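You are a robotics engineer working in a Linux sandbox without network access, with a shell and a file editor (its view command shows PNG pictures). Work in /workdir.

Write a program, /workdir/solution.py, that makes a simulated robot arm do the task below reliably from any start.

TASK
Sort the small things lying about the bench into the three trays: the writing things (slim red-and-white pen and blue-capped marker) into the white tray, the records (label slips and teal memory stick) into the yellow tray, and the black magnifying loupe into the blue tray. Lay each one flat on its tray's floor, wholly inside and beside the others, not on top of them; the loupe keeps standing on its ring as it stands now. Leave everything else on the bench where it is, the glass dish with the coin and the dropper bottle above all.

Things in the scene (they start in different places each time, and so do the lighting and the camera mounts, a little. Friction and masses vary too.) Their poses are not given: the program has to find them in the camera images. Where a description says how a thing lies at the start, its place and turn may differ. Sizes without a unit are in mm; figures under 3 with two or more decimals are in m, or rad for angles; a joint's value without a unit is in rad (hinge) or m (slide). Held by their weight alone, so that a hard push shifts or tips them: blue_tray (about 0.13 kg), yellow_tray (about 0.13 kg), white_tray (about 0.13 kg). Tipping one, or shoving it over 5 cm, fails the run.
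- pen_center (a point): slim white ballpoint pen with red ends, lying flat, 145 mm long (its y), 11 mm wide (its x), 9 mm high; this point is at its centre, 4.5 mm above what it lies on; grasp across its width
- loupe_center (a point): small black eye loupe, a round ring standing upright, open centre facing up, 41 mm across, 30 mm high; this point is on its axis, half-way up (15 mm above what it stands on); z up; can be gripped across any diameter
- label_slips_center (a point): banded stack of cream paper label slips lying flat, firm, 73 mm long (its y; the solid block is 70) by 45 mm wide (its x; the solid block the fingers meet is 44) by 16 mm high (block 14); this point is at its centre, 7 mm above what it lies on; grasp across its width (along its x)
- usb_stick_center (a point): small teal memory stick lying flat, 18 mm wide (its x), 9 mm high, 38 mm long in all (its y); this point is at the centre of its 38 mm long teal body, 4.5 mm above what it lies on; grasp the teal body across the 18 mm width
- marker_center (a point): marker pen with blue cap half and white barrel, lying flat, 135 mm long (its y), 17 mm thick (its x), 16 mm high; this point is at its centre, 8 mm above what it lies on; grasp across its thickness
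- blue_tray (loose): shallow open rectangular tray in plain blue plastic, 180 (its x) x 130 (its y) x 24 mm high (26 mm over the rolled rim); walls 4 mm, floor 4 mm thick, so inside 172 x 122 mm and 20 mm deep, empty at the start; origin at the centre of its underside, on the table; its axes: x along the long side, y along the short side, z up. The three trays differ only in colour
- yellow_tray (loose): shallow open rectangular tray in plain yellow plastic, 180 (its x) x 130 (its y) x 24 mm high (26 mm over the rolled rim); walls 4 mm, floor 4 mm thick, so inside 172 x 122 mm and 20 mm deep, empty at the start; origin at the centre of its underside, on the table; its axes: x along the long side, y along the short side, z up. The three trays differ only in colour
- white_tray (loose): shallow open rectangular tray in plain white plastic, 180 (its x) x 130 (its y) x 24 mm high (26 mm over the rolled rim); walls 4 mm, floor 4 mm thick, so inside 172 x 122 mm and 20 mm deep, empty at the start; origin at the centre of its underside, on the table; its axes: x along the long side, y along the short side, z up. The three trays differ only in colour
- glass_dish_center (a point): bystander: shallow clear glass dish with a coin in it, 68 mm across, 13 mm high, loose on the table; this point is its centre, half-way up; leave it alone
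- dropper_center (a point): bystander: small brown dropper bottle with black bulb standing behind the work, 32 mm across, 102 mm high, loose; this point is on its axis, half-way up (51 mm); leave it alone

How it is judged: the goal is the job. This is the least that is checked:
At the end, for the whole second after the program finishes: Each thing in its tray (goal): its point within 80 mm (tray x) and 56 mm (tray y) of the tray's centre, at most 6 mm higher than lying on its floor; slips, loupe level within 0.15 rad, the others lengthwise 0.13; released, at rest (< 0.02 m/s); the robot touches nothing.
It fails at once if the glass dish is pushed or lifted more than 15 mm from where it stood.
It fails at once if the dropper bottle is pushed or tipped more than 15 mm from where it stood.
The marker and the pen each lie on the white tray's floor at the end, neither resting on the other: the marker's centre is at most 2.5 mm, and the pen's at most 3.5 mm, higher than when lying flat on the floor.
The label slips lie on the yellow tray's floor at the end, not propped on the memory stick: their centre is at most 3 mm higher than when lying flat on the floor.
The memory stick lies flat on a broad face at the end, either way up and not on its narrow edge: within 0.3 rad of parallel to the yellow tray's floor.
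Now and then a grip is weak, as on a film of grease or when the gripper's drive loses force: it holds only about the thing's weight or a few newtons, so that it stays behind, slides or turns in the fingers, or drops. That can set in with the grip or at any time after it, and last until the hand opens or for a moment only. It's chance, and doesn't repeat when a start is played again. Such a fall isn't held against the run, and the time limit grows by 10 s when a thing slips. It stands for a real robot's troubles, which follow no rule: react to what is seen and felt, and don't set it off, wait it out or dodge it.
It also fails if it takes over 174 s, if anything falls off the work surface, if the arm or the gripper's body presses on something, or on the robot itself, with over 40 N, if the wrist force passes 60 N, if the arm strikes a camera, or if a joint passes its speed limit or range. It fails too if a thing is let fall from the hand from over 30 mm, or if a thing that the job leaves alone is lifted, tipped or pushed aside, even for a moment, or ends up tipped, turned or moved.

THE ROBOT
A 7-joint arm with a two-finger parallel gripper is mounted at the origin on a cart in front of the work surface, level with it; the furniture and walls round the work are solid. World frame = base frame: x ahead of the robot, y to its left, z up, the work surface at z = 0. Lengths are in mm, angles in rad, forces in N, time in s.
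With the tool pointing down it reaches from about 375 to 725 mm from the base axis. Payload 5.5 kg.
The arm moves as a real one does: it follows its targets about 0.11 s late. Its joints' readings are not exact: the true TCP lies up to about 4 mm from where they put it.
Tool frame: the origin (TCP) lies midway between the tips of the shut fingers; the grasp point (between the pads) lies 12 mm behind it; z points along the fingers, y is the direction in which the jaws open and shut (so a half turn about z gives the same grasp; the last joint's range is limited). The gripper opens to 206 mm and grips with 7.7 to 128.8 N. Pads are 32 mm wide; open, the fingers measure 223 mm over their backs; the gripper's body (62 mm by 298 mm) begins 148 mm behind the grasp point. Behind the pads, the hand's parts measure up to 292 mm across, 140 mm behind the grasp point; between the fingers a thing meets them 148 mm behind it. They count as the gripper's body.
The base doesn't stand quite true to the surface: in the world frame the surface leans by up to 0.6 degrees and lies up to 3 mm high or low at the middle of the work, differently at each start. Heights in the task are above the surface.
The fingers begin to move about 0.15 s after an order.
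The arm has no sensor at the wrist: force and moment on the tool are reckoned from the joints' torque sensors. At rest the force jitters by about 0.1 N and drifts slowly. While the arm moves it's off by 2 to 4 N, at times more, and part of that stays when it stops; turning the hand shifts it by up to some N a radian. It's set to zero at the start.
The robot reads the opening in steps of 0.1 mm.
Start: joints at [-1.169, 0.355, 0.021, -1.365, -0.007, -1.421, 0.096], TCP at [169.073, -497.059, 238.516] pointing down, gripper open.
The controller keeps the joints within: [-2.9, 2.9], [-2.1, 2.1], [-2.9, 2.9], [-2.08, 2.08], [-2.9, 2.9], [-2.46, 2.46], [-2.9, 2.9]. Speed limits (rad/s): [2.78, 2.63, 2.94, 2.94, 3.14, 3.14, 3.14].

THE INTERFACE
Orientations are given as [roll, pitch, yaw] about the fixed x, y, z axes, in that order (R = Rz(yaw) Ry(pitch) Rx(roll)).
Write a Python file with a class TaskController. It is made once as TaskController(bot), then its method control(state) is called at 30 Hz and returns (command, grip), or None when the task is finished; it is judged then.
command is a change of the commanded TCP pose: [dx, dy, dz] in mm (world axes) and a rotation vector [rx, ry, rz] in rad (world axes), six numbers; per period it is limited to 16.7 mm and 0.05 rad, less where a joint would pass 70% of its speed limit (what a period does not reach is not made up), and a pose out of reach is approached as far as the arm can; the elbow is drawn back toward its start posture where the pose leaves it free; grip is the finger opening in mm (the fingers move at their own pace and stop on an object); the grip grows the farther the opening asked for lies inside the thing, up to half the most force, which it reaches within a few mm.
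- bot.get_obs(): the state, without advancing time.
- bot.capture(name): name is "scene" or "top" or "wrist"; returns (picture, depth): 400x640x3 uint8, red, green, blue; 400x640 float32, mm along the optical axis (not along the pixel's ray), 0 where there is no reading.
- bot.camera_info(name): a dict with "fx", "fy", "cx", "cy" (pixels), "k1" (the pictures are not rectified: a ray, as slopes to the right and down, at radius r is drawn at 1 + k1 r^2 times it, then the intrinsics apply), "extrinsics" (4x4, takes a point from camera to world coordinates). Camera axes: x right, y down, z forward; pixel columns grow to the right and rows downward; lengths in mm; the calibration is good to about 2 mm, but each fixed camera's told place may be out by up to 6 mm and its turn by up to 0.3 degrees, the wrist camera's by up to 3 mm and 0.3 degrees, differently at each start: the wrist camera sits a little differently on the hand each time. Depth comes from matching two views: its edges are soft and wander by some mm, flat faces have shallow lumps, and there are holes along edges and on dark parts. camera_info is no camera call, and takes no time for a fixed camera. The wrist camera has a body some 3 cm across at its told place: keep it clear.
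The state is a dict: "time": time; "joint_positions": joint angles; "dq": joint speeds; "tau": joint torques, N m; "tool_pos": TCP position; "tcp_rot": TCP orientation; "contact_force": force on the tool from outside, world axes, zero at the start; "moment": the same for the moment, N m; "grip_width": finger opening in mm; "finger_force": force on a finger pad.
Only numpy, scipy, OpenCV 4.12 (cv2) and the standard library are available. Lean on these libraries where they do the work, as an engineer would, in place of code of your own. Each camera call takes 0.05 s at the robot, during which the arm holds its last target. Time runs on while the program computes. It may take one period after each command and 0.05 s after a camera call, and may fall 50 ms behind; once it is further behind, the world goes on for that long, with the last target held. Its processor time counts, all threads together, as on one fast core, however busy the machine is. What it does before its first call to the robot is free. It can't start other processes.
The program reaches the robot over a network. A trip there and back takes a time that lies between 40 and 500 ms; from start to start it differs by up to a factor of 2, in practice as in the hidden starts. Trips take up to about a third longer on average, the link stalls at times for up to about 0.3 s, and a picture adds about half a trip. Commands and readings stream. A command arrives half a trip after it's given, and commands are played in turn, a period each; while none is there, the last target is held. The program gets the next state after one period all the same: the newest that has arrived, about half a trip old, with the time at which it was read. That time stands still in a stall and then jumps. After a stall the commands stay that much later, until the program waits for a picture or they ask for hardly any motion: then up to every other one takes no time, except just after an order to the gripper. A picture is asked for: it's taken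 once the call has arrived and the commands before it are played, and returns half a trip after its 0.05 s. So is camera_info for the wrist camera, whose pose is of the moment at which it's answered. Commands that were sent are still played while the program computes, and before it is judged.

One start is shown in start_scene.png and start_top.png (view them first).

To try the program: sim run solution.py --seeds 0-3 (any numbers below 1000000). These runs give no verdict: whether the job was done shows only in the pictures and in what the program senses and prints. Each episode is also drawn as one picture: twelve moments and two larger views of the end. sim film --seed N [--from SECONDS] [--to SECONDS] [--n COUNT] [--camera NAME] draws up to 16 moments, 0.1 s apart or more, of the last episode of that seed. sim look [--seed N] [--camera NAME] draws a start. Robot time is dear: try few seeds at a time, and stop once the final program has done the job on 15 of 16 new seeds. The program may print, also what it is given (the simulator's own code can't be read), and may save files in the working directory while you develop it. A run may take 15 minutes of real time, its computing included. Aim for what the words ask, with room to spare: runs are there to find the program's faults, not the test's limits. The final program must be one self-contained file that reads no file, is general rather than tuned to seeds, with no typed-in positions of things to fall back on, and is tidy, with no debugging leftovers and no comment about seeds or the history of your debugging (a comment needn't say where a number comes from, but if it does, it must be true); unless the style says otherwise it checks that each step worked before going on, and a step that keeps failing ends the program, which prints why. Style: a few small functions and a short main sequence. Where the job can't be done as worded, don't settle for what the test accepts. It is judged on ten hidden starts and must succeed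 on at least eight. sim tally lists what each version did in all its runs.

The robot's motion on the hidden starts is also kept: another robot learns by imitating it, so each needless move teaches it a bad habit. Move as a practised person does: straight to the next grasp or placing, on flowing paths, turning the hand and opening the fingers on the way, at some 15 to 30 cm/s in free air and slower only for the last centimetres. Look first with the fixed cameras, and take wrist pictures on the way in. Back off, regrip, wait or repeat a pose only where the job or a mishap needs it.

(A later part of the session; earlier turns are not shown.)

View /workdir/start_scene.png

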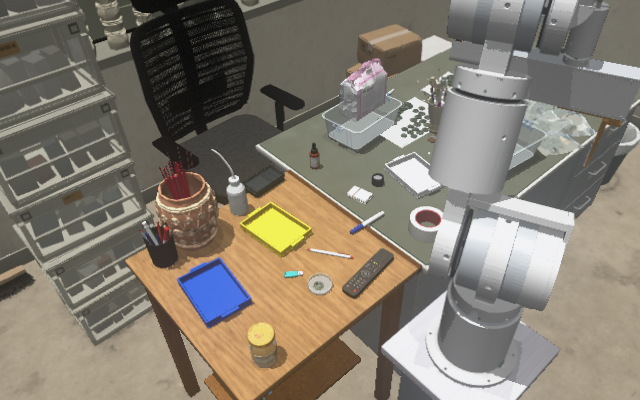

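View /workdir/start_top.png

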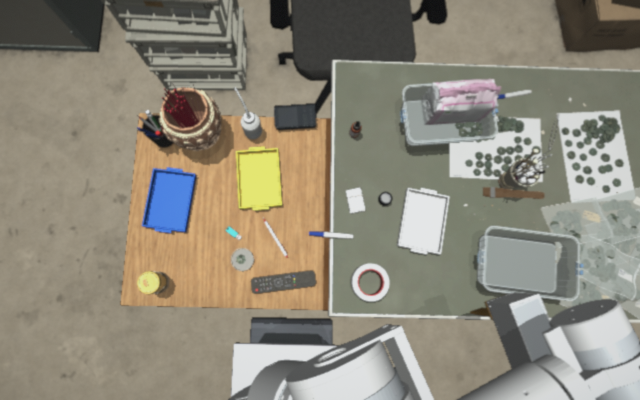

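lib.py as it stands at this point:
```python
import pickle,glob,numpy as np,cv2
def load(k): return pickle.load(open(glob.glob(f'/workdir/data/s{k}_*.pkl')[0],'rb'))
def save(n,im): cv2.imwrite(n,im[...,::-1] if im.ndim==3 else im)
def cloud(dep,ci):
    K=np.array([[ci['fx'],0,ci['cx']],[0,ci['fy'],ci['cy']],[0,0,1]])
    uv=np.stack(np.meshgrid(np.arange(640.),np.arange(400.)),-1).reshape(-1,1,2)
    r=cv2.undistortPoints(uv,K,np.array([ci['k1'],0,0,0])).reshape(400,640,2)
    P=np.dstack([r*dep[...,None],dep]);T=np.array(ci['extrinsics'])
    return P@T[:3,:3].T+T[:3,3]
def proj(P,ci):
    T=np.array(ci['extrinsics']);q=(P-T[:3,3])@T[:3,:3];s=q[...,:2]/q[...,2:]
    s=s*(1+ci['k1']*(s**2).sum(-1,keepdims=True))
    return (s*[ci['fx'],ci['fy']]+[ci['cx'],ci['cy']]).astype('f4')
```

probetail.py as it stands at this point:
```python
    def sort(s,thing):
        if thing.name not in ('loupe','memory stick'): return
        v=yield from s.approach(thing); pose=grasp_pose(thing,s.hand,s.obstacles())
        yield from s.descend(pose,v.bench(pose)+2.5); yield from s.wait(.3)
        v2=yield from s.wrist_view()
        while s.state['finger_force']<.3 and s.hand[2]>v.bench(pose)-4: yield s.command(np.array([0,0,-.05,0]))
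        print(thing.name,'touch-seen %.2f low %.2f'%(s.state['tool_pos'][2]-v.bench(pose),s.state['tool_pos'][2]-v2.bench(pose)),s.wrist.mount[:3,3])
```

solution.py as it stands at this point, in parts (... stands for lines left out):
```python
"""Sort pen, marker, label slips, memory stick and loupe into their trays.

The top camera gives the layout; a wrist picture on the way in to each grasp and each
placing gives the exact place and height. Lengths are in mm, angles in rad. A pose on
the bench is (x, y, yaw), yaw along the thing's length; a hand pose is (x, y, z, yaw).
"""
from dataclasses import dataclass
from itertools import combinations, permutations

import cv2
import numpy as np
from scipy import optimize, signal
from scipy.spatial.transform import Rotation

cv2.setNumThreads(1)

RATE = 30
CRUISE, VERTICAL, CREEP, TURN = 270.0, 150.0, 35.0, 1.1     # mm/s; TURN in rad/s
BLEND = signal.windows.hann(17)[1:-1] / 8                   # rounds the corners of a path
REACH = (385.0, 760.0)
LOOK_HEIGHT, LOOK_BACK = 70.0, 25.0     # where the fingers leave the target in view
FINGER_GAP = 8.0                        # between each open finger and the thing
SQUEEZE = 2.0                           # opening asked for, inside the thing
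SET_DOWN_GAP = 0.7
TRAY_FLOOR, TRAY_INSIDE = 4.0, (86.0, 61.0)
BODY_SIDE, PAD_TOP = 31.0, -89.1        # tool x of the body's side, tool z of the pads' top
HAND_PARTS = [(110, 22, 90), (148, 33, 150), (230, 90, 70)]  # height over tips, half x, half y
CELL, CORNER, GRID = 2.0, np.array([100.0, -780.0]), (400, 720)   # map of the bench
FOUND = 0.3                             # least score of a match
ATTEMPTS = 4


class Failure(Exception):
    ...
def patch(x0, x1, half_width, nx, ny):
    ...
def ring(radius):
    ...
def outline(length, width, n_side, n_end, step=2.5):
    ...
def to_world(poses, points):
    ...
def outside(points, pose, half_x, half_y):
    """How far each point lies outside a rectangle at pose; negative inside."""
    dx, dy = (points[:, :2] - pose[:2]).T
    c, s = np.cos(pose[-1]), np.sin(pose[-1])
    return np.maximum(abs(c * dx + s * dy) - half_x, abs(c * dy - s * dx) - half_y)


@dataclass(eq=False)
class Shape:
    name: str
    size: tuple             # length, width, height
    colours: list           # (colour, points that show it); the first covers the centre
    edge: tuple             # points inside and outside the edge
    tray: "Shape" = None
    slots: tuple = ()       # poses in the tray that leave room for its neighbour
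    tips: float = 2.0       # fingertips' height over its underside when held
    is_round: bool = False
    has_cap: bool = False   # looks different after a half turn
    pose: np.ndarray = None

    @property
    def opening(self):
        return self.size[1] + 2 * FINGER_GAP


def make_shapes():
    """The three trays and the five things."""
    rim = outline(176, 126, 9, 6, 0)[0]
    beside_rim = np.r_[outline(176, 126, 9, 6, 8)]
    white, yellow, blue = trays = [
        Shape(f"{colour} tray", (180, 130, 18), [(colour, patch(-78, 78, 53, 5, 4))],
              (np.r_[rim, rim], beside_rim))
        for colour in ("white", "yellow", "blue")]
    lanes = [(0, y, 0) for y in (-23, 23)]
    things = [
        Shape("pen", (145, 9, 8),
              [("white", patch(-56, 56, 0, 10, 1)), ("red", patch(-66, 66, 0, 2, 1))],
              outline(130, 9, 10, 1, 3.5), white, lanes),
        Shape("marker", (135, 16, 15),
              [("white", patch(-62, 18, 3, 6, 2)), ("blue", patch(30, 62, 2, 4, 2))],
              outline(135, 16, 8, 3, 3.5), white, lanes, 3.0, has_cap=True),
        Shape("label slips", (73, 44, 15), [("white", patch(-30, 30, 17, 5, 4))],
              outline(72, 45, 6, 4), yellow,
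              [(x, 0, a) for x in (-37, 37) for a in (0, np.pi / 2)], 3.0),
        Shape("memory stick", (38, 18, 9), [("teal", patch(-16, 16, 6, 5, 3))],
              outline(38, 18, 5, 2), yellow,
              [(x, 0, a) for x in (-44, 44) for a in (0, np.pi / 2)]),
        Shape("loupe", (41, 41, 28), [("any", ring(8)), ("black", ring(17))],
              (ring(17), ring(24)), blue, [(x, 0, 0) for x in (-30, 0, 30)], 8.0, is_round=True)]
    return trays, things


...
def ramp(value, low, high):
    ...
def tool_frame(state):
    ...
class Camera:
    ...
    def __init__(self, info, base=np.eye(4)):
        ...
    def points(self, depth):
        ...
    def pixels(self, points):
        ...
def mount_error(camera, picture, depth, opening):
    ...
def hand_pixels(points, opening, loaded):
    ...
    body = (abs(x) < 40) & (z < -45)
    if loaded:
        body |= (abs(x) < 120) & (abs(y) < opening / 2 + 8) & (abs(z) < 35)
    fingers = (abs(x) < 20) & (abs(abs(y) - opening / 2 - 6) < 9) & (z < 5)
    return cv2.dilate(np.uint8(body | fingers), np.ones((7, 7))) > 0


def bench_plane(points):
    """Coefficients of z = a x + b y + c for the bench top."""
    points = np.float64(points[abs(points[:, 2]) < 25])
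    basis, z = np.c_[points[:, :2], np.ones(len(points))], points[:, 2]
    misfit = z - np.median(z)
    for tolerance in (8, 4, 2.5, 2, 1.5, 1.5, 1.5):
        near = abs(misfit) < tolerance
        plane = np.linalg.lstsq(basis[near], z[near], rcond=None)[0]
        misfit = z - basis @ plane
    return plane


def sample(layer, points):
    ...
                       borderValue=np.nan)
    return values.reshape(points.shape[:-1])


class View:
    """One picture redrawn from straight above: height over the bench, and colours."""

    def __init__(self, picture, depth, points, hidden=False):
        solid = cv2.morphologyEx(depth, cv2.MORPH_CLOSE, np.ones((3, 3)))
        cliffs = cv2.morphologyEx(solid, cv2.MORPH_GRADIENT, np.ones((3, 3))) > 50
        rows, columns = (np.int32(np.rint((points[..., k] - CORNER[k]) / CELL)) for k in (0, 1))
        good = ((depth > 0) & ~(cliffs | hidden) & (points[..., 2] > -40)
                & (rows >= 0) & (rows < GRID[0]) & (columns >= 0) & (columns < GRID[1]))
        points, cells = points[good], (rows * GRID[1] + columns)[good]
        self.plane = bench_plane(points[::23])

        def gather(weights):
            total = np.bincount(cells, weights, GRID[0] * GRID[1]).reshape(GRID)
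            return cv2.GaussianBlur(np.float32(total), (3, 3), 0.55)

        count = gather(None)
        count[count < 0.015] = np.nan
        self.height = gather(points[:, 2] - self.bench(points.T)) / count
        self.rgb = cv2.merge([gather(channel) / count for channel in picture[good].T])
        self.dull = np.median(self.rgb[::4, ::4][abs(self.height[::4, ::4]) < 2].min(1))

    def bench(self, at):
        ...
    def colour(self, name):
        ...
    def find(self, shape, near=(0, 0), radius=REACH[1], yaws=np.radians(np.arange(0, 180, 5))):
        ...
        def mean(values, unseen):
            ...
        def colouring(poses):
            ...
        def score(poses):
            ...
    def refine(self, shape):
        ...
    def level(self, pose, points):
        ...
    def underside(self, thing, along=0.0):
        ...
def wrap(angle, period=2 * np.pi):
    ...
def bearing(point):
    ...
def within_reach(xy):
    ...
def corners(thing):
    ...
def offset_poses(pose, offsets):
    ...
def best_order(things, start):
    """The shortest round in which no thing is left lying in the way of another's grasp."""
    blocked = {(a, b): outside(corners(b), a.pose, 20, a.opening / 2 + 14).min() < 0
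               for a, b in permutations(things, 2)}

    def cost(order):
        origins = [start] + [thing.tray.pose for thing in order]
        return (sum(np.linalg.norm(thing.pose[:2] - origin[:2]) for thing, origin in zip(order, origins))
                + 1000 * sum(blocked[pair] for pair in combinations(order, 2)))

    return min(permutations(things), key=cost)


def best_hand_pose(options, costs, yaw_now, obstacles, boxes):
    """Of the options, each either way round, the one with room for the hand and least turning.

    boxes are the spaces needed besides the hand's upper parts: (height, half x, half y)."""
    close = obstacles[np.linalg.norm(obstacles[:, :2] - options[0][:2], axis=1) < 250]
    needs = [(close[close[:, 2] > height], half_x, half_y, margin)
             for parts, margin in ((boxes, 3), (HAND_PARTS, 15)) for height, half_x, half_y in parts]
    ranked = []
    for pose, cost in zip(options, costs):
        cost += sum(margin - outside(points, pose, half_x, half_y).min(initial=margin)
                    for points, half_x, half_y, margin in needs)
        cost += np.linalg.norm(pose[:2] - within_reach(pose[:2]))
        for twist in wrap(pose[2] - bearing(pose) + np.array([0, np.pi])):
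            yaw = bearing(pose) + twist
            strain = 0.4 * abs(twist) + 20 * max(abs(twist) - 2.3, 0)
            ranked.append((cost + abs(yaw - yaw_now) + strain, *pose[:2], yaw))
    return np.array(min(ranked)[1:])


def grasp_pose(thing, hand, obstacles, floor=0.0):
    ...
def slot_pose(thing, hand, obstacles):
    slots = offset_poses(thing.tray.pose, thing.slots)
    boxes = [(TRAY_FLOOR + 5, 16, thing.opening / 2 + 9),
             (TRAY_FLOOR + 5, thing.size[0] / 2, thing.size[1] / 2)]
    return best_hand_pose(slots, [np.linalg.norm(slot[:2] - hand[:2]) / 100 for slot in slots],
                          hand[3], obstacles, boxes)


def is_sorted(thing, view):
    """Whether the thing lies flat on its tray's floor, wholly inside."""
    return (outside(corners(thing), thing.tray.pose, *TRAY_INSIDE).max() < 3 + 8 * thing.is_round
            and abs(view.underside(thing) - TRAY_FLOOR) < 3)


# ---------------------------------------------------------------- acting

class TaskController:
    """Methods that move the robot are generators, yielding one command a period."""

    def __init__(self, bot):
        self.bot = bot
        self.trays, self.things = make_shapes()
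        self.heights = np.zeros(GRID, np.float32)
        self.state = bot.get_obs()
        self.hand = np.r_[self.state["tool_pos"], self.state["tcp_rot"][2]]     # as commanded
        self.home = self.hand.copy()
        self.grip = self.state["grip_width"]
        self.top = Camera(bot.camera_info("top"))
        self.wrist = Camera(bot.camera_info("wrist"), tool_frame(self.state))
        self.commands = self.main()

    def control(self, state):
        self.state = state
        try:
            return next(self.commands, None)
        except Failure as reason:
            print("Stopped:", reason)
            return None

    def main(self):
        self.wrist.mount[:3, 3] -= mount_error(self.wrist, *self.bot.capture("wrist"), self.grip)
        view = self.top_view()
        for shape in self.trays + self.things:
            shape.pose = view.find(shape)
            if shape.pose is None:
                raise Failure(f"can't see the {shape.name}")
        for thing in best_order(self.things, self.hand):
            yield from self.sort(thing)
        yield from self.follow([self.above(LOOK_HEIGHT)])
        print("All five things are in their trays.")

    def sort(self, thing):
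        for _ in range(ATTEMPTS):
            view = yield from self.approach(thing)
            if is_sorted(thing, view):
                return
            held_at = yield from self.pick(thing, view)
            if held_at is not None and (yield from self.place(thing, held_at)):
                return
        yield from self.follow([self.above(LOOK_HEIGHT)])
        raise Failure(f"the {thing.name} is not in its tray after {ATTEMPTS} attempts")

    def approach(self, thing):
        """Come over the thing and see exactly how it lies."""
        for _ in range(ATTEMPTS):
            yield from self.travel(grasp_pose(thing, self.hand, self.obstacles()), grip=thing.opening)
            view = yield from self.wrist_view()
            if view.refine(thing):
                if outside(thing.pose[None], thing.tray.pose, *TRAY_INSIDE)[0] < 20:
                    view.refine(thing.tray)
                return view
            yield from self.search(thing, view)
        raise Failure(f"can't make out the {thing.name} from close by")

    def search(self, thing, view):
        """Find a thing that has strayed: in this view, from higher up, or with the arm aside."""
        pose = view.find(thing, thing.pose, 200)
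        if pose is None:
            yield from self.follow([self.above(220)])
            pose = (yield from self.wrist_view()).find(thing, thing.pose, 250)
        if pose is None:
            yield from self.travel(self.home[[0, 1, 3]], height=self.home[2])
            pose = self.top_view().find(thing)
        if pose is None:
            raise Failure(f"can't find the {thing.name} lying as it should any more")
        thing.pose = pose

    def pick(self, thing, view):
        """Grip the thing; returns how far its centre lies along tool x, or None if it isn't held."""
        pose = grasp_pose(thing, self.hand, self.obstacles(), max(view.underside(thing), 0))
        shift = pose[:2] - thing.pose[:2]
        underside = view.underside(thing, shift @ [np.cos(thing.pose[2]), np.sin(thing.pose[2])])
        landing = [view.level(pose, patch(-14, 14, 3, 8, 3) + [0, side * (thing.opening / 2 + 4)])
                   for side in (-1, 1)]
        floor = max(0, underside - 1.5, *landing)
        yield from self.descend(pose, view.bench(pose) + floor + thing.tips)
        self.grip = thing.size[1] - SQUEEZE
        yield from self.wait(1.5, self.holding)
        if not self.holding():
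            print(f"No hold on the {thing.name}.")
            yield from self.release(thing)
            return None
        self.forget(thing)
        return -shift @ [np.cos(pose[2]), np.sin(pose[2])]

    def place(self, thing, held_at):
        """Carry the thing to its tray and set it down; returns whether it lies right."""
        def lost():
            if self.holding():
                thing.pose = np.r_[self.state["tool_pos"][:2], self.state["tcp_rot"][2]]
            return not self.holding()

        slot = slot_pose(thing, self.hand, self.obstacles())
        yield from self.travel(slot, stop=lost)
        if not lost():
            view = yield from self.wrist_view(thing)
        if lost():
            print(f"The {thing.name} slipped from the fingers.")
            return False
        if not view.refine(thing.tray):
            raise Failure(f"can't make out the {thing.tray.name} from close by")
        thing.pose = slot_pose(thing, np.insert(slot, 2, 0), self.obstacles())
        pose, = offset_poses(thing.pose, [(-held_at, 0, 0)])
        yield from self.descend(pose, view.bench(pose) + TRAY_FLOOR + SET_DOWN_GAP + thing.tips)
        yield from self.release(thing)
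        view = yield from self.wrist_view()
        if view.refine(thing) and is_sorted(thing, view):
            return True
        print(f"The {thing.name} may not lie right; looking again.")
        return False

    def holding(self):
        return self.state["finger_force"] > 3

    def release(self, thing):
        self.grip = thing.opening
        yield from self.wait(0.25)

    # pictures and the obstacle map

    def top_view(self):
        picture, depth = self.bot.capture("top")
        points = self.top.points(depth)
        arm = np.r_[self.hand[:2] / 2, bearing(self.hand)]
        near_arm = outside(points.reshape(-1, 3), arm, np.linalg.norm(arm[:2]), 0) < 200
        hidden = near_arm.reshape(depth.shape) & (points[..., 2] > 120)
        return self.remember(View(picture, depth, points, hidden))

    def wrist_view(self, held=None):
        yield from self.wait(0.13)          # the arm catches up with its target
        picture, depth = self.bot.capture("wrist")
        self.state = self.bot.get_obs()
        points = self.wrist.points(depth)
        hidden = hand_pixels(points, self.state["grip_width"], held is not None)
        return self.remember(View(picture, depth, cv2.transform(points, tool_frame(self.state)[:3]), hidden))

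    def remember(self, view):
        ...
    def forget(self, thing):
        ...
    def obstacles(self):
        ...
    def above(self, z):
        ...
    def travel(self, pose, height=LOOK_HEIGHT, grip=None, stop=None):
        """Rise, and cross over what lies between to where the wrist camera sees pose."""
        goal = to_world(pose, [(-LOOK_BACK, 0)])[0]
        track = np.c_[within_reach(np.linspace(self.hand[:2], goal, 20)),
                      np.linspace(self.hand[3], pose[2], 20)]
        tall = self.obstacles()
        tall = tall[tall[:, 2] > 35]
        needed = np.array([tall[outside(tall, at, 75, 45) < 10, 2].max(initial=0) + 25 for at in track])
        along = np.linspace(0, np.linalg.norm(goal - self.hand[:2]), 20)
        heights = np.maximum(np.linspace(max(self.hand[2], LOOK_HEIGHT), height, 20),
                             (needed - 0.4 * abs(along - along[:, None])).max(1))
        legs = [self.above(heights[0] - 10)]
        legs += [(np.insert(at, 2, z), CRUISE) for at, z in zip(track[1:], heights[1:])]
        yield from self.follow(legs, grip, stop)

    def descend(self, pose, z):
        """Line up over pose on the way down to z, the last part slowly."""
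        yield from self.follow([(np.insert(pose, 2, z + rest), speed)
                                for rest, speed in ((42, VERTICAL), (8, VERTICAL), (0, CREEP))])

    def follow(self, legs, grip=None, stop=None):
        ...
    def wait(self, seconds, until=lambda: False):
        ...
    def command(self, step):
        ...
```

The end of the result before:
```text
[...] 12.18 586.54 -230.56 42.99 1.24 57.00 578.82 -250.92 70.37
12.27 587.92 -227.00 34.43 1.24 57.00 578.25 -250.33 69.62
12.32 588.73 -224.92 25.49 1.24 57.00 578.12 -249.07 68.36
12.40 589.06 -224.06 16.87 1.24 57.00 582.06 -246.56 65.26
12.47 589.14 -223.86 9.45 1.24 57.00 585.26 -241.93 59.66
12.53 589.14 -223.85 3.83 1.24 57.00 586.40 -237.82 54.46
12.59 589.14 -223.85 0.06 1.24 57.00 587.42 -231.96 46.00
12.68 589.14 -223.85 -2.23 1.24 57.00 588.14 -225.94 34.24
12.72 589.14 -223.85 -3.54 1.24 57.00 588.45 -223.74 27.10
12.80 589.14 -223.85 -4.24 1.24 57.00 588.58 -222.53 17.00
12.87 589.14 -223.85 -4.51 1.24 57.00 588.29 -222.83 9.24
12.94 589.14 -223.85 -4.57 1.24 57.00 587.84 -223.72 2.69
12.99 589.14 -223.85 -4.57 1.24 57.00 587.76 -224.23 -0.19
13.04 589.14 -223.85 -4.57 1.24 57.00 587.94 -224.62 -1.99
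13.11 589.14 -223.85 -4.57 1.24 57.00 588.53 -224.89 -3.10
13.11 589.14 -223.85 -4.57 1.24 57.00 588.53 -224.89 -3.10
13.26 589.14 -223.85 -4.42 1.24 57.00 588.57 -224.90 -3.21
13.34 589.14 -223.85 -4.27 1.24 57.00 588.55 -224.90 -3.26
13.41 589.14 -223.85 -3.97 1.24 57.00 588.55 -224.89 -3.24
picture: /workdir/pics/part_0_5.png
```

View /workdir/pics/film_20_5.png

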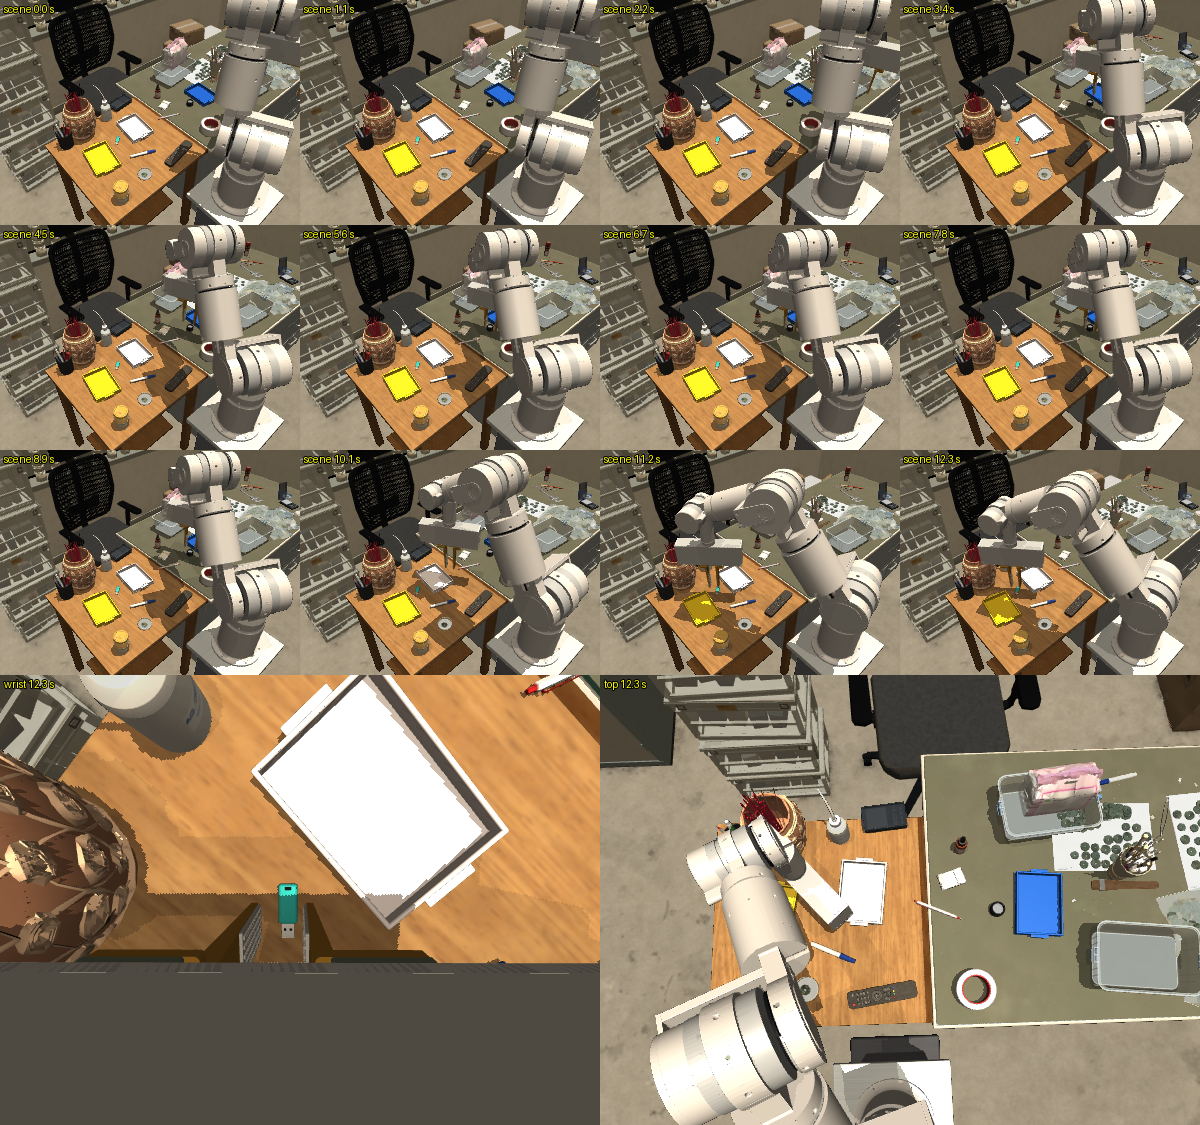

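```bash
cd /workdir; cat > t3.py <<'E'
from lib import *
import solution as S
from scipy.spatial.transform import Rotation as R
np.set_printoptions(linewidth=250,precision=0,suppress=True)
def clear(P,p,yaw,roll):
    Q=(P-p)@R.from_euler('xyz',[roll,0,yaw]).as_matrix()
    return np.max([abs(Q[:,0])-31,abs(Q[:,1])-149,152-Q[:,2]],0).min()
for k in range(12):
    d=load(k);im,dep,ci=d['top'];c=S.Camera(ci);P=c.points(dep);v=S.View(im,dep,P);tr,th=S.make_shapes()
    P=P[(dep>0)&(P[...,2]>100)&(P[...,0]>550)];P[:,2]-=v.bench(P.T)
    m=v.height>100;M=np.c_[np.argwhere(m)*2+S.CORNER,v.height[m]];M=M[M[:,0]>550]
    im2,dep2,ci2=d['scene'];P2=cloud(dep2,ci2);P2=P2[(dep2>0)&(P2[...,2]>100)&(P2[...,0]>550)&(P2[...,1]>0)]
    for s in th+tr:
        p=v.find(s);r=[np.array([clear(X,[*p[:2],2],S.wrap(p[2],np.pi),np.radians(a)) for a in (-12,-8,-4,0,4,8,12)]) for X in (P,M,P2)]
        if r[0][3]<40: print(k,s.name,p[:2],*r)
    if k==4:
        for X in (P,M,P2):
            Q=(X-[609,196,0])@R.from_euler('z',-.84).as_matrix();Q=Q[abs(Q[:,0])<31]
            print([(z,int(Q[Q[:,2]>z,1].min())) for z in range(100,250,10)])
E
python3 t3.py; for r in 311456 333363; do awk '$1>3&&$1<7.5' runs/$r/trace.txt | cut -d' ' -f1-9 | awk 'NR%3==0'; done
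```

View /workdir/pics/part_0_5.png

```text
1 label slips [606. 261.] [-31. -31. -31. -25. -18.  -8.   2.] [-30. -30. -28. -21. -13.  -5.   6.] [-31. -30. -29. -23. -14.  -6.   4.]
2 loupe [640. 139.] [39. 39. 39. 39. 39. 39. 42.] [37. 37. 37. 39. 43. 45. 49.] [26. 26. 26. 26. 26. 29. 35.]
4 memory stick [621. 191.] [-31. -31. -25. -19.  -9.  -1.   8.] [-30. -25. -21. -11.  -1.   6.  17.] [-31. -31. -22. -15.  -6.   3.  11.]
[(100, 120), (110, 120), (120, 120), (130, 120), (140, 120), (150, 122), (160, 125), (170, 129), (180, 133), (190, 138), (200, 187), (210, 187), (220, 187), (230, 189), (240, 190)]
[(100, 119), (110, 119), (120, 125), (130, 129), (140, 132), (150, 132), (160, 132), (170, 142), (180, 142), (190, 143), (200, 185), (210, 185), (220, 185), (230, 187), (240, 189)]
[(100, 126), (110, 126), (120, 126), (130, 126), (140, 126), (150, 126), (160, 131), (170, 136), (180, 136), (190, 145), (200, 148), (210, 188), (220, 188), (230, 188), (240, 188)]
5 memory stick [558. 213.] [-16. -10.  -2.   9.  19.  28.  37.] [-13.  -6.   4.  16.  25.  35.  44.] [-14.  -6.   2.  12.  21.  30.  37.]
6 label slips [627. 231.] [ 0.  0.  0.  3.  6.  9. 10.] [ 1.  5.  5.  6. 10. 13. 16.] [-0. -0. -0. -0.  2.  6. 10.]
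8 label slips [ 636. -323.] [54. 44. 36. 26. 18.  9. -0.] [54. 45. 36. 27. 20. 13.  5.] [410. 410. 410. 410. 410. 410. 410.]
3.09 364.70 -204.99 159.24 -0.49 34.00 302.91 -293.06 183.38
3.16 379.38 -183.11 153.32 -0.43 34.00 312.63 -278.56 179.46
3.30 394.06 -161.24 147.41 -0.38 34.00 333.30 -247.77 171.11
3.38 408.74 -139.36 141.49 -0.32 34.00 344.29 -231.51 166.84
3.48 423.42 -117.49 135.58 -0.26 34.00 360.63 -208.31 162.02
3.59 438.09 -95.61 129.66 -0.21 34.00 377.06 -185.10 157.07
3.70 452.77 -73.74 123.75 -0.15 34.00 393.05 -161.57 150.84
3.80 467.45 -51.86 117.84 -0.09 34.00 407.12 -139.69 144.53
3.90 482.13 -29.99 111.92 -0.04 34.00 419.02 -117.53 137.23
3.99 496.81 -8.11 106.01 0.02 34.00 431.21 -97.63 131.27
4.09 511.49 13.76 100.09 0.07 34.00 446.30 -76.17 125.64
4.19 526.17 35.64 94.18 0.13 34.00 461.37 -54.62 119.99
4.29 540.85 57.52 88.26 0.19 34.00 476.08 -33.04 114.17
4.39 555.51 79.36 82.36 0.24 34.00 490.76 -11.44 108.33
4.49 569.33 99.95 76.79 0.30 34.00 505.95 10.26 102.51
4.60 579.69 115.39 72.62 0.34 34.00 523.79 34.27 96.23
4.68 584.87 123.10 70.53 0.36 34.00 537.52 52.91 91.42
4.79 586.13 124.99 70.02 0.36 34.00 553.33 76.50 85.16
4.88 586.18 125.07 70.00 0.36 34.00 566.34 95.95 80.03
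4.99 586.18 125.07 70.00 0.36 34.00 578.80 115.05 74.97
5.65 586.41 125.12 69.62 0.36 34.00 586.43 122.91 70.63
5.78 588.04 125.50 66.82 0.37 34.00 585.95 122.88 70.36
5.88 592.20 126.49 59.59 0.39 34.00 586.20 122.99 70.45
5.97 597.96 127.85 48.20 0.42 34.00 586.21 124.76 70.43
6.08 602.55 128.93 34.66 0.44 34.00 586.21 127.00 69.59
6.17 604.58 129.41 20.89 0.46 34.00 586.78 125.53 67.17
6.28 604.96 129.50 9.31 0.46 34.00 590.57 126.73 60.42
6.38 604.96 129.50 1.78 0.46 34.00 596.76 129.67 48.52
6.47 604.96 129.50 -2.04 0.46 34.00 601.86 130.29 35.06
6.58 604.96 129.50 -3.70 0.46 34.00 605.87 130.49 20.14
6.66 604.96 129.50 -4.22 0.46 34.00 607.00 129.76 10.87
6.78 604.96 129.50 -4.26 0.46 34.00 605.48 127.64 1.72
6.87 604.96 129.50 -4.26 0.46 34.00 605.14 127.38 -1.57
6.97 604.96 129.50 -4.26 0.46 34.00 604.13 128.20 -3.40
7.08 604.96 129.50 -4.26 0.46 34.00 602.90 128.13 -4.31
7.14 604.96 129.50 -4.26 0.46 34.00 603.04 128.19 -4.32
3.08 488.15 -300.69 109.56 -1.24 57.00 405.19 -347.58 143.47
3.17 509.91 -287.33 100.79 -1.24 57.00 426.19 -333.97 134.33
3.27 531.68 -273.97 92.03 -1.24 57.00 448.25 -321.10 125.90
3.37 553.03 -260.85 83.43 -1.24 57.00 468.32 -309.15 118.08
3.47 571.07 -249.78 76.17 -1.24 57.00 490.00 -295.95 109.38
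3.58 582.06 -243.03 71.74 -1.24 57.00 513.49 -281.66 99.95
3.67 585.93 -240.65 70.18 -1.24 57.00 535.34 -268.54 91.29
3.73 586.38 -240.38 70.00 -1.24 57.00 548.28 -261.15 86.34
3.88 586.38 -240.38 70.00 -1.24 57.00 575.92 -246.14 76.14
4.48 586.40 -240.48 69.90 -1.24 57.00 586.45 -242.13 71.36
4.58 586.66 -241.81 68.46 -1.24 57.00 586.45 -241.68 70.88
4.67 587.53 -246.22 63.66 -1.24 57.00 586.33 -241.44 70.54
4.78 588.94 -253.42 54.83 -1.24 57.00 586.30 -241.13 70.36
4.88 590.22 -259.97 42.92 -1.24 57.00 586.36 -241.34 70.04
4.96 590.86 -263.22 29.67 -1.24 57.00 586.11 -242.42 68.43
5.08 591.00 -263.92 17.69 -1.24 57.00 588.20 -245.93 60.70
5.18 591.00 -263.94 9.47 -1.24 57.00 591.11 -252.99 49.49
5.28 591.00 -263.94 5.16 -1.24 57.00 591.30 -258.93 38.95
5.35 591.00 -263.94 3.25 -1.24 57.00 593.55 -262.94 31.03
5.48 591.00 -263.94 2.59 -1.24 57.00 592.24 -264.96 15.61
5.58 591.00 -263.94 2.51 -1.24 57.00 588.99 -265.34 7.25
5.67 591.00 -263.94 2.51 -1.24 57.00 588.67 -266.28 4.17
5.78 591.00 -263.94 2.51 -1.24 57.00 589.81 -266.60 3.54
5.88 591.00 -263.94 2.51 -1.24 57.00 590.36 -266.06 3.47
5.96 591.00 -263.94 2.51 -1.24 57.00 590.35 -265.76 3.39
6.54 591.00 -263.94 2.41 -1.24 57.00 590.95 -264.49 2.84
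6.63 591.00 -263.94 2.26 -1.24 57.00 590.99 -264.44 2.85
6.74 591.00 -263.94 2.11 -1.24 57.00 591.00 -264.40 2.84
6.84 591.00 -263.94 1.96 -1.24 57.00 591.04 -264.23 2.83
6.94 591.00 -263.94 1.81 -1.24 57.00 591.11 -264.25 2.83
7.04 591.00 -263.94 1.66 -1.24 57.00 591.03 -264.44 2.67
7.14 591.00 -263.94 1.51 -1.24 57.00 590.91 -264.33 2.45
7.24 591.00 -263.94 1.36 -1.24 57.00 590.80 -264.18 2.27
7.34 591.00 -263.94 1.21 -1.24 57.00 591.12 -264.29 2.14
7.43 591.00 -263.94 1.06 -1.24 57.00 591.14 -264.32 2.05
```

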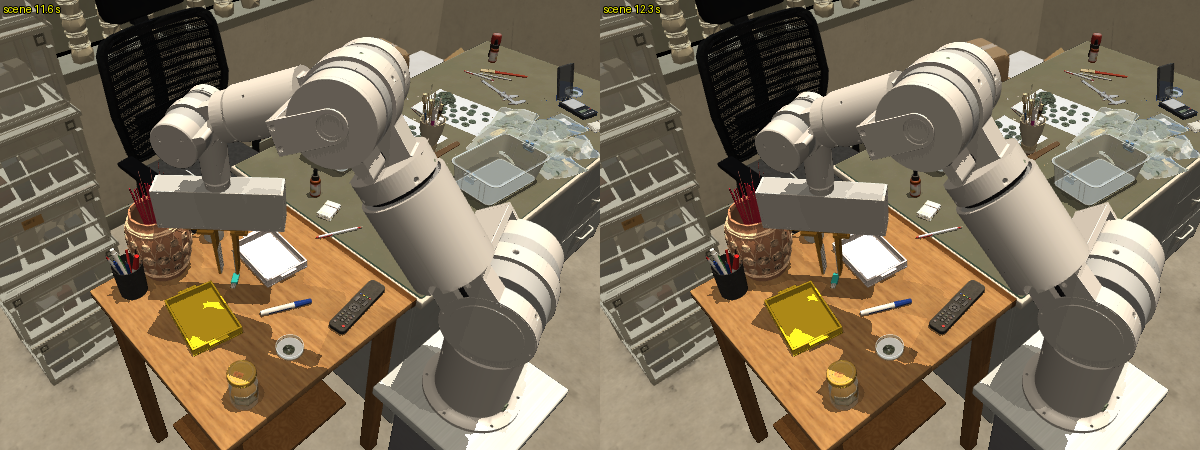

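```bash
cd /workdir; cat > ed.py <<'E'
s=open('/workdir/solution.py').read()
def rep(a,b):
    global s
    assert s.count(a)==1,(s.count(a),a)
    s=s.replace(a,b)
def between(a,b,new):
    global s
    i=s.index(a);j=s.index(b,i);s=s[:i]+new+s[j:]
def done(): open('/workdir/solution.py','w').write(s)
E
python3 - <<'E'
from ed import *
rep("signal.windows.hann(17)[1:-1] / 8 ","signal.windows.hann(25)[1:-1] / 12")
rep("-89.1","-90.0")
rep("FINGER_GAP = 8.0                        # between each open finger and the thing\n","FINGER_GAPS = (8.0, 4.0)                # between open finger and thing: usual, and in a tight spot\n")
rep("HAND_PARTS = [(110, 22, 90), (148, 33, 150), (230, 90, 70)]","HAND_PARTS = [(110, 22, 100), (150, 31, 149), (230, 90, 70)]")
between("    pose: np.ndarray = None\n","def make_shapes",'''    plug: float = 0.0       # what may stick out beyond an end
    pose: np.ndarray = None


@dataclass
class Grasp:
    """A way to hold a thing: across its width, or by its ends."""
    thing: Shape
    by_ends: bool
    gap: float
    pose: np.ndarray = None

    def __post_init__(self):
        length, width, _ = self.thing.size
        self.length, self.width = (width, length) if self.by_ends else (length, width)
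        self.turn = self.by_ends * np.pi / 2
        self.opening = self.width + 2 * (self.gap + self.by_ends * self.thing.plug)

    def fingers(self, floor):
        """The space that the open fingers need: (height, half x, half y)."""
        return floor + 5, 16, self.opening / 2 + 9


''')
rep("(0, np.pi / 2)]),","(0, np.pi / 2)], plug=12.0),")
rep("(73, 44, 15)","(70, 44, 15)")
rep("(41, 41, 28)","(41, 41, 25)")
rep("blue, [(x, 0, 0) for x in (-30, 0, 30)], 8.0","blue,\n              [(x, 0, a * np.pi / 6) for x in (-25, 25) for a in range(6)], 8.0")
rep('''def bench_plane(points):
    """Coefficients of z = a x + b y + c for the bench top."""
''','''def bench_plane(points, trays):
    """Coefficients of z = a x + b y + c for the bench top."""
    for tray in trays:
        points = points[outside(points, tray.pose, *TRAY_INSIDE) > 15]
''')
rep("points, hidden=False):","points, hidden, trays=()):")
rep("        self.plane = bench_plane(points[::23])\n","""        self.plane = bench_plane(points[::23], trays)
        points[:, 2] -= self.bench(points.T)
        self.tall = points[points[:, 2] > 35]
""")
rep("gather(points[:, 2] - self.bench(points.T))","gather(points[:, 2])")
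rep("a.opening / 2 + 14","a.size[1] / 2 + 22")
between("def best_hand_pose","def is_sorted",'''def room(poses, obstacles, boxes, enough):
    """The clearance, up to enough, of boxes (height, half x, half y) at each pose."""
    close = obstacles[np.linalg.norm(obstacles[:, :2] - poses[0][:2], axis=1) < 260]
    needs = [(close[close[:, 2] > height], half_x, half_y) for height, half_x, half_y in boxes]
    return np.array([min(outside(points, pose, *half).min(initial=enough) for points, *half in needs)
                     for pose in poses])


def cheapest(poses, costs, hand, tall):
    """The cost and pose, either way round, that best spares the arm and clears tall things."""
    ranked = []
    for pose, cost in zip(poses, costs - room(poses, tall, HAND_PARTS, 22)):
        cost += np.linalg.norm(pose[:2] - within_reach(pose[:2]))
        for twist in wrap(pose[2] - bearing(pose) + np.array([0, np.pi])):
            yaw = bearing(pose) + twist
            strain = 0.4 * abs(twist) + 20 * max(abs(twist) - 2.3, 0)
            ranked.append((cost + abs(yaw - hand[3]) + strain, *pose[:2], yaw))
    cost, *pose = min(ranked)
    return cost, np.array(pose)


def plan_grasp(thing, hand, obstacles, tall, floor=0.0, earlier=None):
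    """Grasp near the middle and across the width; a short thing by its ends if only that fits."""
    length, width, _ = thing.size
    others = obstacles[outside(obstacles, thing.pose, length / 2 + thing.plug, width / 2) > 5]
    ranked = []
    for by_ends, gap in product((False, True) if width < length < 100 else (False,), FINGER_GAPS):
        grasp = Grasp(thing, by_ends, gap)
        if thing.is_round:
            offsets = np.outer(np.arange(16) / 16, [0, 0, np.pi])
        else:
            offsets = np.outer(np.linspace(-0.24, 0.24, 13), [grasp.length, 0, 0])
        poses = offset_poses(thing.pose + [0, 0, grasp.turn], offsets)
        costs = (0.2 * abs(offsets[:, 0]) - 0.6 * gap - room(poses, others, [grasp.fingers(floor)], 4)
                 + 10 * (by_ends != bool(earlier and earlier.by_ends)))
        cost, grasp.pose = cheapest(poses, costs, hand, tall)
        ranked.append((cost, grasp))
    return min(ranked, key=lambda entry: entry[0])[1]


def plan_slot(grasp, hand, obstacles, tall):
    """The free place in the tray that is handiest; its yaw is the hand's."""
    slots = offset_poses(grasp.thing.tray.pose, np.add(grasp.thing.slots, [0, 0, grasp.turn]))
    boxes = [grasp.fingers(TRAY_FLOOR), (TRAY_FLOOR + 5, grasp.length / 2, grasp.width / 2)]
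    distances = np.linalg.norm(np.array(slots)[:, :2] - hand[:2], axis=1)
    return cheapest(slots, distances / 100 - room(slots, obstacles, boxes, 3), hand, tall)[1]


''')
rep("combinations, permutations","combinations, permutations, product")
rep("        self.state = bot.get_obs()\n        self.hand =","        self.tall = None\n        wrist_info = bot.camera_info(\"wrist\")\n        self.state = bot.get_obs()\n        self.hand =")
rep('Camera(bot.camera_info("wrist"),','Camera(wrist_info,')
between("    def sort(self","    def search",'''    def sort(self, thing):
        for _ in range(ATTEMPTS):
            view, grasp = yield from self.approach(thing)
            if is_sorted(thing, view):
                return
            if (yield from self.pick(grasp, view)) and (yield from self.place(grasp)):
                return
        yield from self.follow([self.above(LOOK_HEIGHT)])
        raise Failure(f"the {thing.name} is not in its tray after {ATTEMPTS} attempts")

    def approach(self, thing):
        """Come over the thing, see exactly how it lies and choose the grasp."""
        for _ in range(ATTEMPTS):
            grasp = plan_grasp(thing, self.hand, self.obstacles(), self.tall, TRAY_FLOOR)
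            yield from self.travel(grasp.pose, grip=grasp.opening)
            view = yield from self.wrist_view()
            if view.refine(thing):
                if outside(thing.pose[None], thing.tray.pose, *TRAY_INSIDE)[0] < 20:
                    view.refine(thing.tray)
                floor = max(view.underside(thing), 0)
                return view, plan_grasp(thing, self.hand, self.obstacles(), self.tall, floor, grasp)
            yield from self.search(thing, view)
        raise Failure(f"can't make out the {thing.name} from close by")

''')
between("    def pick(self","    # pictures and",'''    def pick(self, grasp, view):
        """Go down and grip the thing; returns whether it is held."""
        thing, pose = grasp.thing, grasp.pose
        along = (pose - thing.pose)[:2] @ [np.cos(thing.pose[2]), np.sin(thing.pose[2])]
        landing = [view.level(pose, patch(-14, 14, 3, 8, 3) + [0, side * (grasp.opening / 2 + 4)])
                   for side in (-1, 1)]
        floor = max(0, view.underside(thing, along) - 1.5, *landing)
        self.grip = grasp.opening
        yield from self.descend(pose, view.bench(pose) + floor + thing.tips)
        self.grip = grasp.width - SQUEEZE
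        yield from self.wait(1.5, self.holding)
        if not self.holding():
            print(f"No hold on the {thing.name}.")
            yield from self.release(grasp)
            return False
        self.forget(thing)
        return True

    def place(self, grasp):
        """Carry the thing to its tray and set it down; returns whether it lies right."""
        thing = grasp.thing
        off_centre = (grasp.pose - thing.pose)[:2] @ [np.cos(grasp.pose[2]), np.sin(grasp.pose[2])]

        def lost():
            if self.holding():
                thing.pose = np.r_[self.state["tool_pos"][:2], self.state["tcp_rot"][2] + grasp.turn]
            return not self.holding()

        slot = plan_slot(grasp, self.hand, self.obstacles(), self.tall)
        yield from self.travel(slot, stop=lost)
        if not lost():
            view = yield from self.wrist_view(loaded=True)
        if lost():
            print(f"The {thing.name} slipped from the fingers.")
            return False
        if not view.refine(thing.tray):
            raise Failure(f"can't make out the {thing.tray.name} from close by")
        slot = plan_slot(grasp, np.insert(slot, 2, 0), self.obstacles(), self.tall)
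        pose, thing.pose = offset_poses(slot, [(off_centre, 0, 0), (0, 0, grasp.turn)])
        yield from self.descend(pose, view.bench(pose) + TRAY_FLOOR + SET_DOWN_GAP + thing.tips)
        yield from self.release(grasp)
        view = yield from self.wrist_view()
        if view.refine(thing) and is_sorted(thing, view):
            return True
        print(f"The {thing.name} may not lie right; looking again.")
        return False

    def holding(self):
        return self.state["finger_force"] > 3

    def release(self, grasp):
        self.grip = grasp.opening
        yield from self.wait(0.05)

''')
rep("        return self.remember(View(picture, depth, points, hidden))\n","        view = View(picture, depth, points, hidden)\n        self.tall = view.tall\n        return self.remember(view)\n")
rep("self, held=None)","self, loaded=False)");rep("held is not None","loaded");rep("self.wait(0.13) ","self.wait(0.3)  ")
rep("        return self.remember(View(picture, depth, cv2.transform(points, tool_frame(self.state)[:3]), hidden))","        points = cv2.transform(points, tool_frame(self.state)[:3])\n        return self.remember(View(picture, depth, points, hidden, self.trays))")
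between("        tall = self.obstacles()","        along = np",'''        needed = np.max([[self.tall[outside(self.tall, at, *half) < 12, 2].max(initial=0) + 20 - level
                          for at in track] for level, *half in [(-5, 75, 45)] + HAND_PARTS], 0)
''')
rep('''the last part slowly."""
''','''the last part slowly."""
        if room([pose], self.tall, HAND_PARTS, 0)[0] < -8:
            raise Failure("something tall leaves the hand no room to go down")
''')
done()
E
cat > probetail.py <<'E'
    def sort(s,thing):
        if thing.name not in ('loupe','memory stick'): return
        v,g=yield from s.approach(thing); pose=g.pose; s.grip=g.opening
        yield from s.descend(pose,v.bench(pose)+2.5)
        v2=yield from s.wrist_view()
        while s.state['finger_force']<.3 and s.hand[2]>v.bench(pose)-4: yield s.command(np.array([0,0,-.05,0]))
        print(thing.name,g.by_ends,'touch-seen %.2f low %.2f'%(s.state['tool_pos'][2]-v.bench(pose),s.state['tool_pos'][2]-v2.bench(pose)))
E
cat solution.py devtail.py probetail.py > probe.py; sim run probe.py --seeds 6,7,11 | grep -v drawn; cat solution.py devtail.py > dev.py; sim run dev.py --seeds 1,5; cat runs/316022/log.txt
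```

```text
seed 6: ran (15.95 s, 0.46 s of it while the program computed)
  peaks (forces smoothed over 0.04 s; joint_speed as a share of its limit): {'wrist_N': 10.93, 'joint_speed': 0.25}
  printed:
    /workdir/runs/333363
    loupe False touch-seen 1.48 low 0.68
    memory stick False touch-seen 2.58 low 0.34
    All five things are in their trays.
seed 7: ran (19.08 s, 0.69 s of it while the program computed)
  peaks (forces smoothed over 0.04 s; joint_speed as a share of its limit): {'wrist_N': 14.28, 'joint_speed': 0.3}
  printed:
    /workdir/runs/334176
    loupe False touch-seen 0.23 low -0.63
    memory stick False touch-seen 0.01 low -0.46
    All five things are in their trays.
seed 11: ran (21.98 s, 0.43 s of it while the program computed)
  peaks (forces smoothed over 0.04 s; joint_speed as a share of its limit): {'wrist_N': 13.23, 'joint_speed': 0.32}
  printed:
    /workdir/runs/311456
    memory stick False touch-seen 2.90 low 0.28
    loupe False touch-seen 1.22 low 0.60
    All five things are in their trays.
3 run
seed 1: stopped at 5.14 s: the arm or the gripper's body pressed on something with over 40 N (5.14 s, 0.3 s of it while the program computed)
  peaks (forces smoothed over 0.04 s; joint_speed as a share of its limit): {'wrist_N': 41.4, 'joint_speed': 0.75}
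  printed:
    /workdir/runs/350321
seed 5: stopped at 33.48 s: the force at the wrist passed 60 N (33.48 s, 0.92 s of it while the program computed)
  peaks (forces smoothed over 0.04 s; joint_speed as a share of its limit): {'wrist_N': 60.06, 'joint_speed': 0.41}
  printed:
    /workdir/runs/316022
seed 1 drawn, picture: /workdir/pics/film_25_1.png
seed 5 drawn, picture: /workdir/pics/film_25_5.png
2 run
pic 0 wrist t 0.49 [ 169.15 -497.08  238.42] w 205.5 f 0.0
pic 1 top t 0.88 [ 169.15 -497.07  238.41] w 205.5 f 0.0
  find white tray 0.49 [624.72  70.39   3.03] d None under 2.7 bench -5.2
  find yellow tray 0.48 [569.31 332.38   2.95] d None under 4.5 bench -3.7
  find blue tray 0.47 [ 568.28 -435.03    3.05] d None under 2.8 bench -8.1
  find pen 0.57 [ 563.8  -144.2     1.16] d None under -2.2 bench -6.4
  find marker 0.51 [451.52 157.18   4.25] d None under 1.9 bench -4.6
  find label slips 0.56 [ 652.85 -191.62    1.91] d None under -3.4 bench -6.7
  find memory stick 0.38 [620.58 190.71   2.34] d None under 0.6 bench -4.5
  find loupe 0.66 [ 557.79 -315.94   -0.02] d None under -0.4 bench -7.4
pic 2 wrist t 4.61 [ 549.17 -293.89   70.56] w 57.0 f 0.0
  find loupe 0.92 [ 555.05 -311.01    0.09] d [-2.73  4.93  0.11] under -0.1 bench -5.1
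descend [ 555.05 -311.01   -1.08] 2.9 from [ 548.69 -292.65   70.     -1.2 ]
pic 3 wrist t 8.93 [ 533.01 -410.51   70.65] w 39.8 f 32.5
  find blue tray 0.47 [ 568.94 -431.02    3.05] d [ 0.66  4.   -0.  ] under 4.1 bench -5.3
descend [ 544.05 -428.69   -1.14] 7.4 from [ 532.93 -410.02   70.     -1.14]
pic 4 wrist t 11.11 [ 543.4  -429.93    7.8 ] w 57.0 f 0.0
  find loupe 0.76 [ 545.   -432.25   -0.  ] d [ 0.96 -3.56  1.14] under 3.8 bench -5.9
pic 5 wrist t 14.04 [ 642.87 -162.54   70.62] w 60.0 f 0.0
  find label slips 0.61 [ 649.51 -189.29    1.87] d [-3.34  2.33 -0.04] under -0.7 bench -3.8
descend [ 649.51 -189.29   -1.27] -0.7 from [ 642.68 -162.76   70.     -1.23]
pic 6 wrist t 20.07 [537.53 364.13  70.79] w 44.6 f 64.4
  find yellow tray 0.43 [562.57 327.4    2.95] d [-6.73 -4.98 -0.01] under 4.0 bench 0.3
descend [598.89 320.3   -0.19] 7.7 from [537.6  363.82  70.    -1.76]
pic 7 wrist t 23.54 [599.   319.69   8.28] w 60.0 f 0.0
  find label slips 0.32 [598.84 318.85  -0.16] d [-0.05 -1.45  0.03] under 2.9 bench 1.2
pic 8 wrist t 26.57 [440.32 134.26  70.56] w 32.0 f 0.0
  find marker 0.72 [448.49 153.58   4.28] d [-3.03 -3.6   0.03] under 0.4 bench -1.0
descend [448.49 153.58   1.14] 2.0 from [440.43 134.77  70.     1.11]
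pic 9 wrist t 31.62 [600.36  95.41  68.27] w 14.9 f 38.8
  find white tray 0.40 [618.31  67.69   3.03] d [-6.41 -2.7   0.  ] under 3.9 bench -3.4
descend [620.86  90.55  -0.11] 4.5 from [602.44  96.03  70.    -0.11]
```

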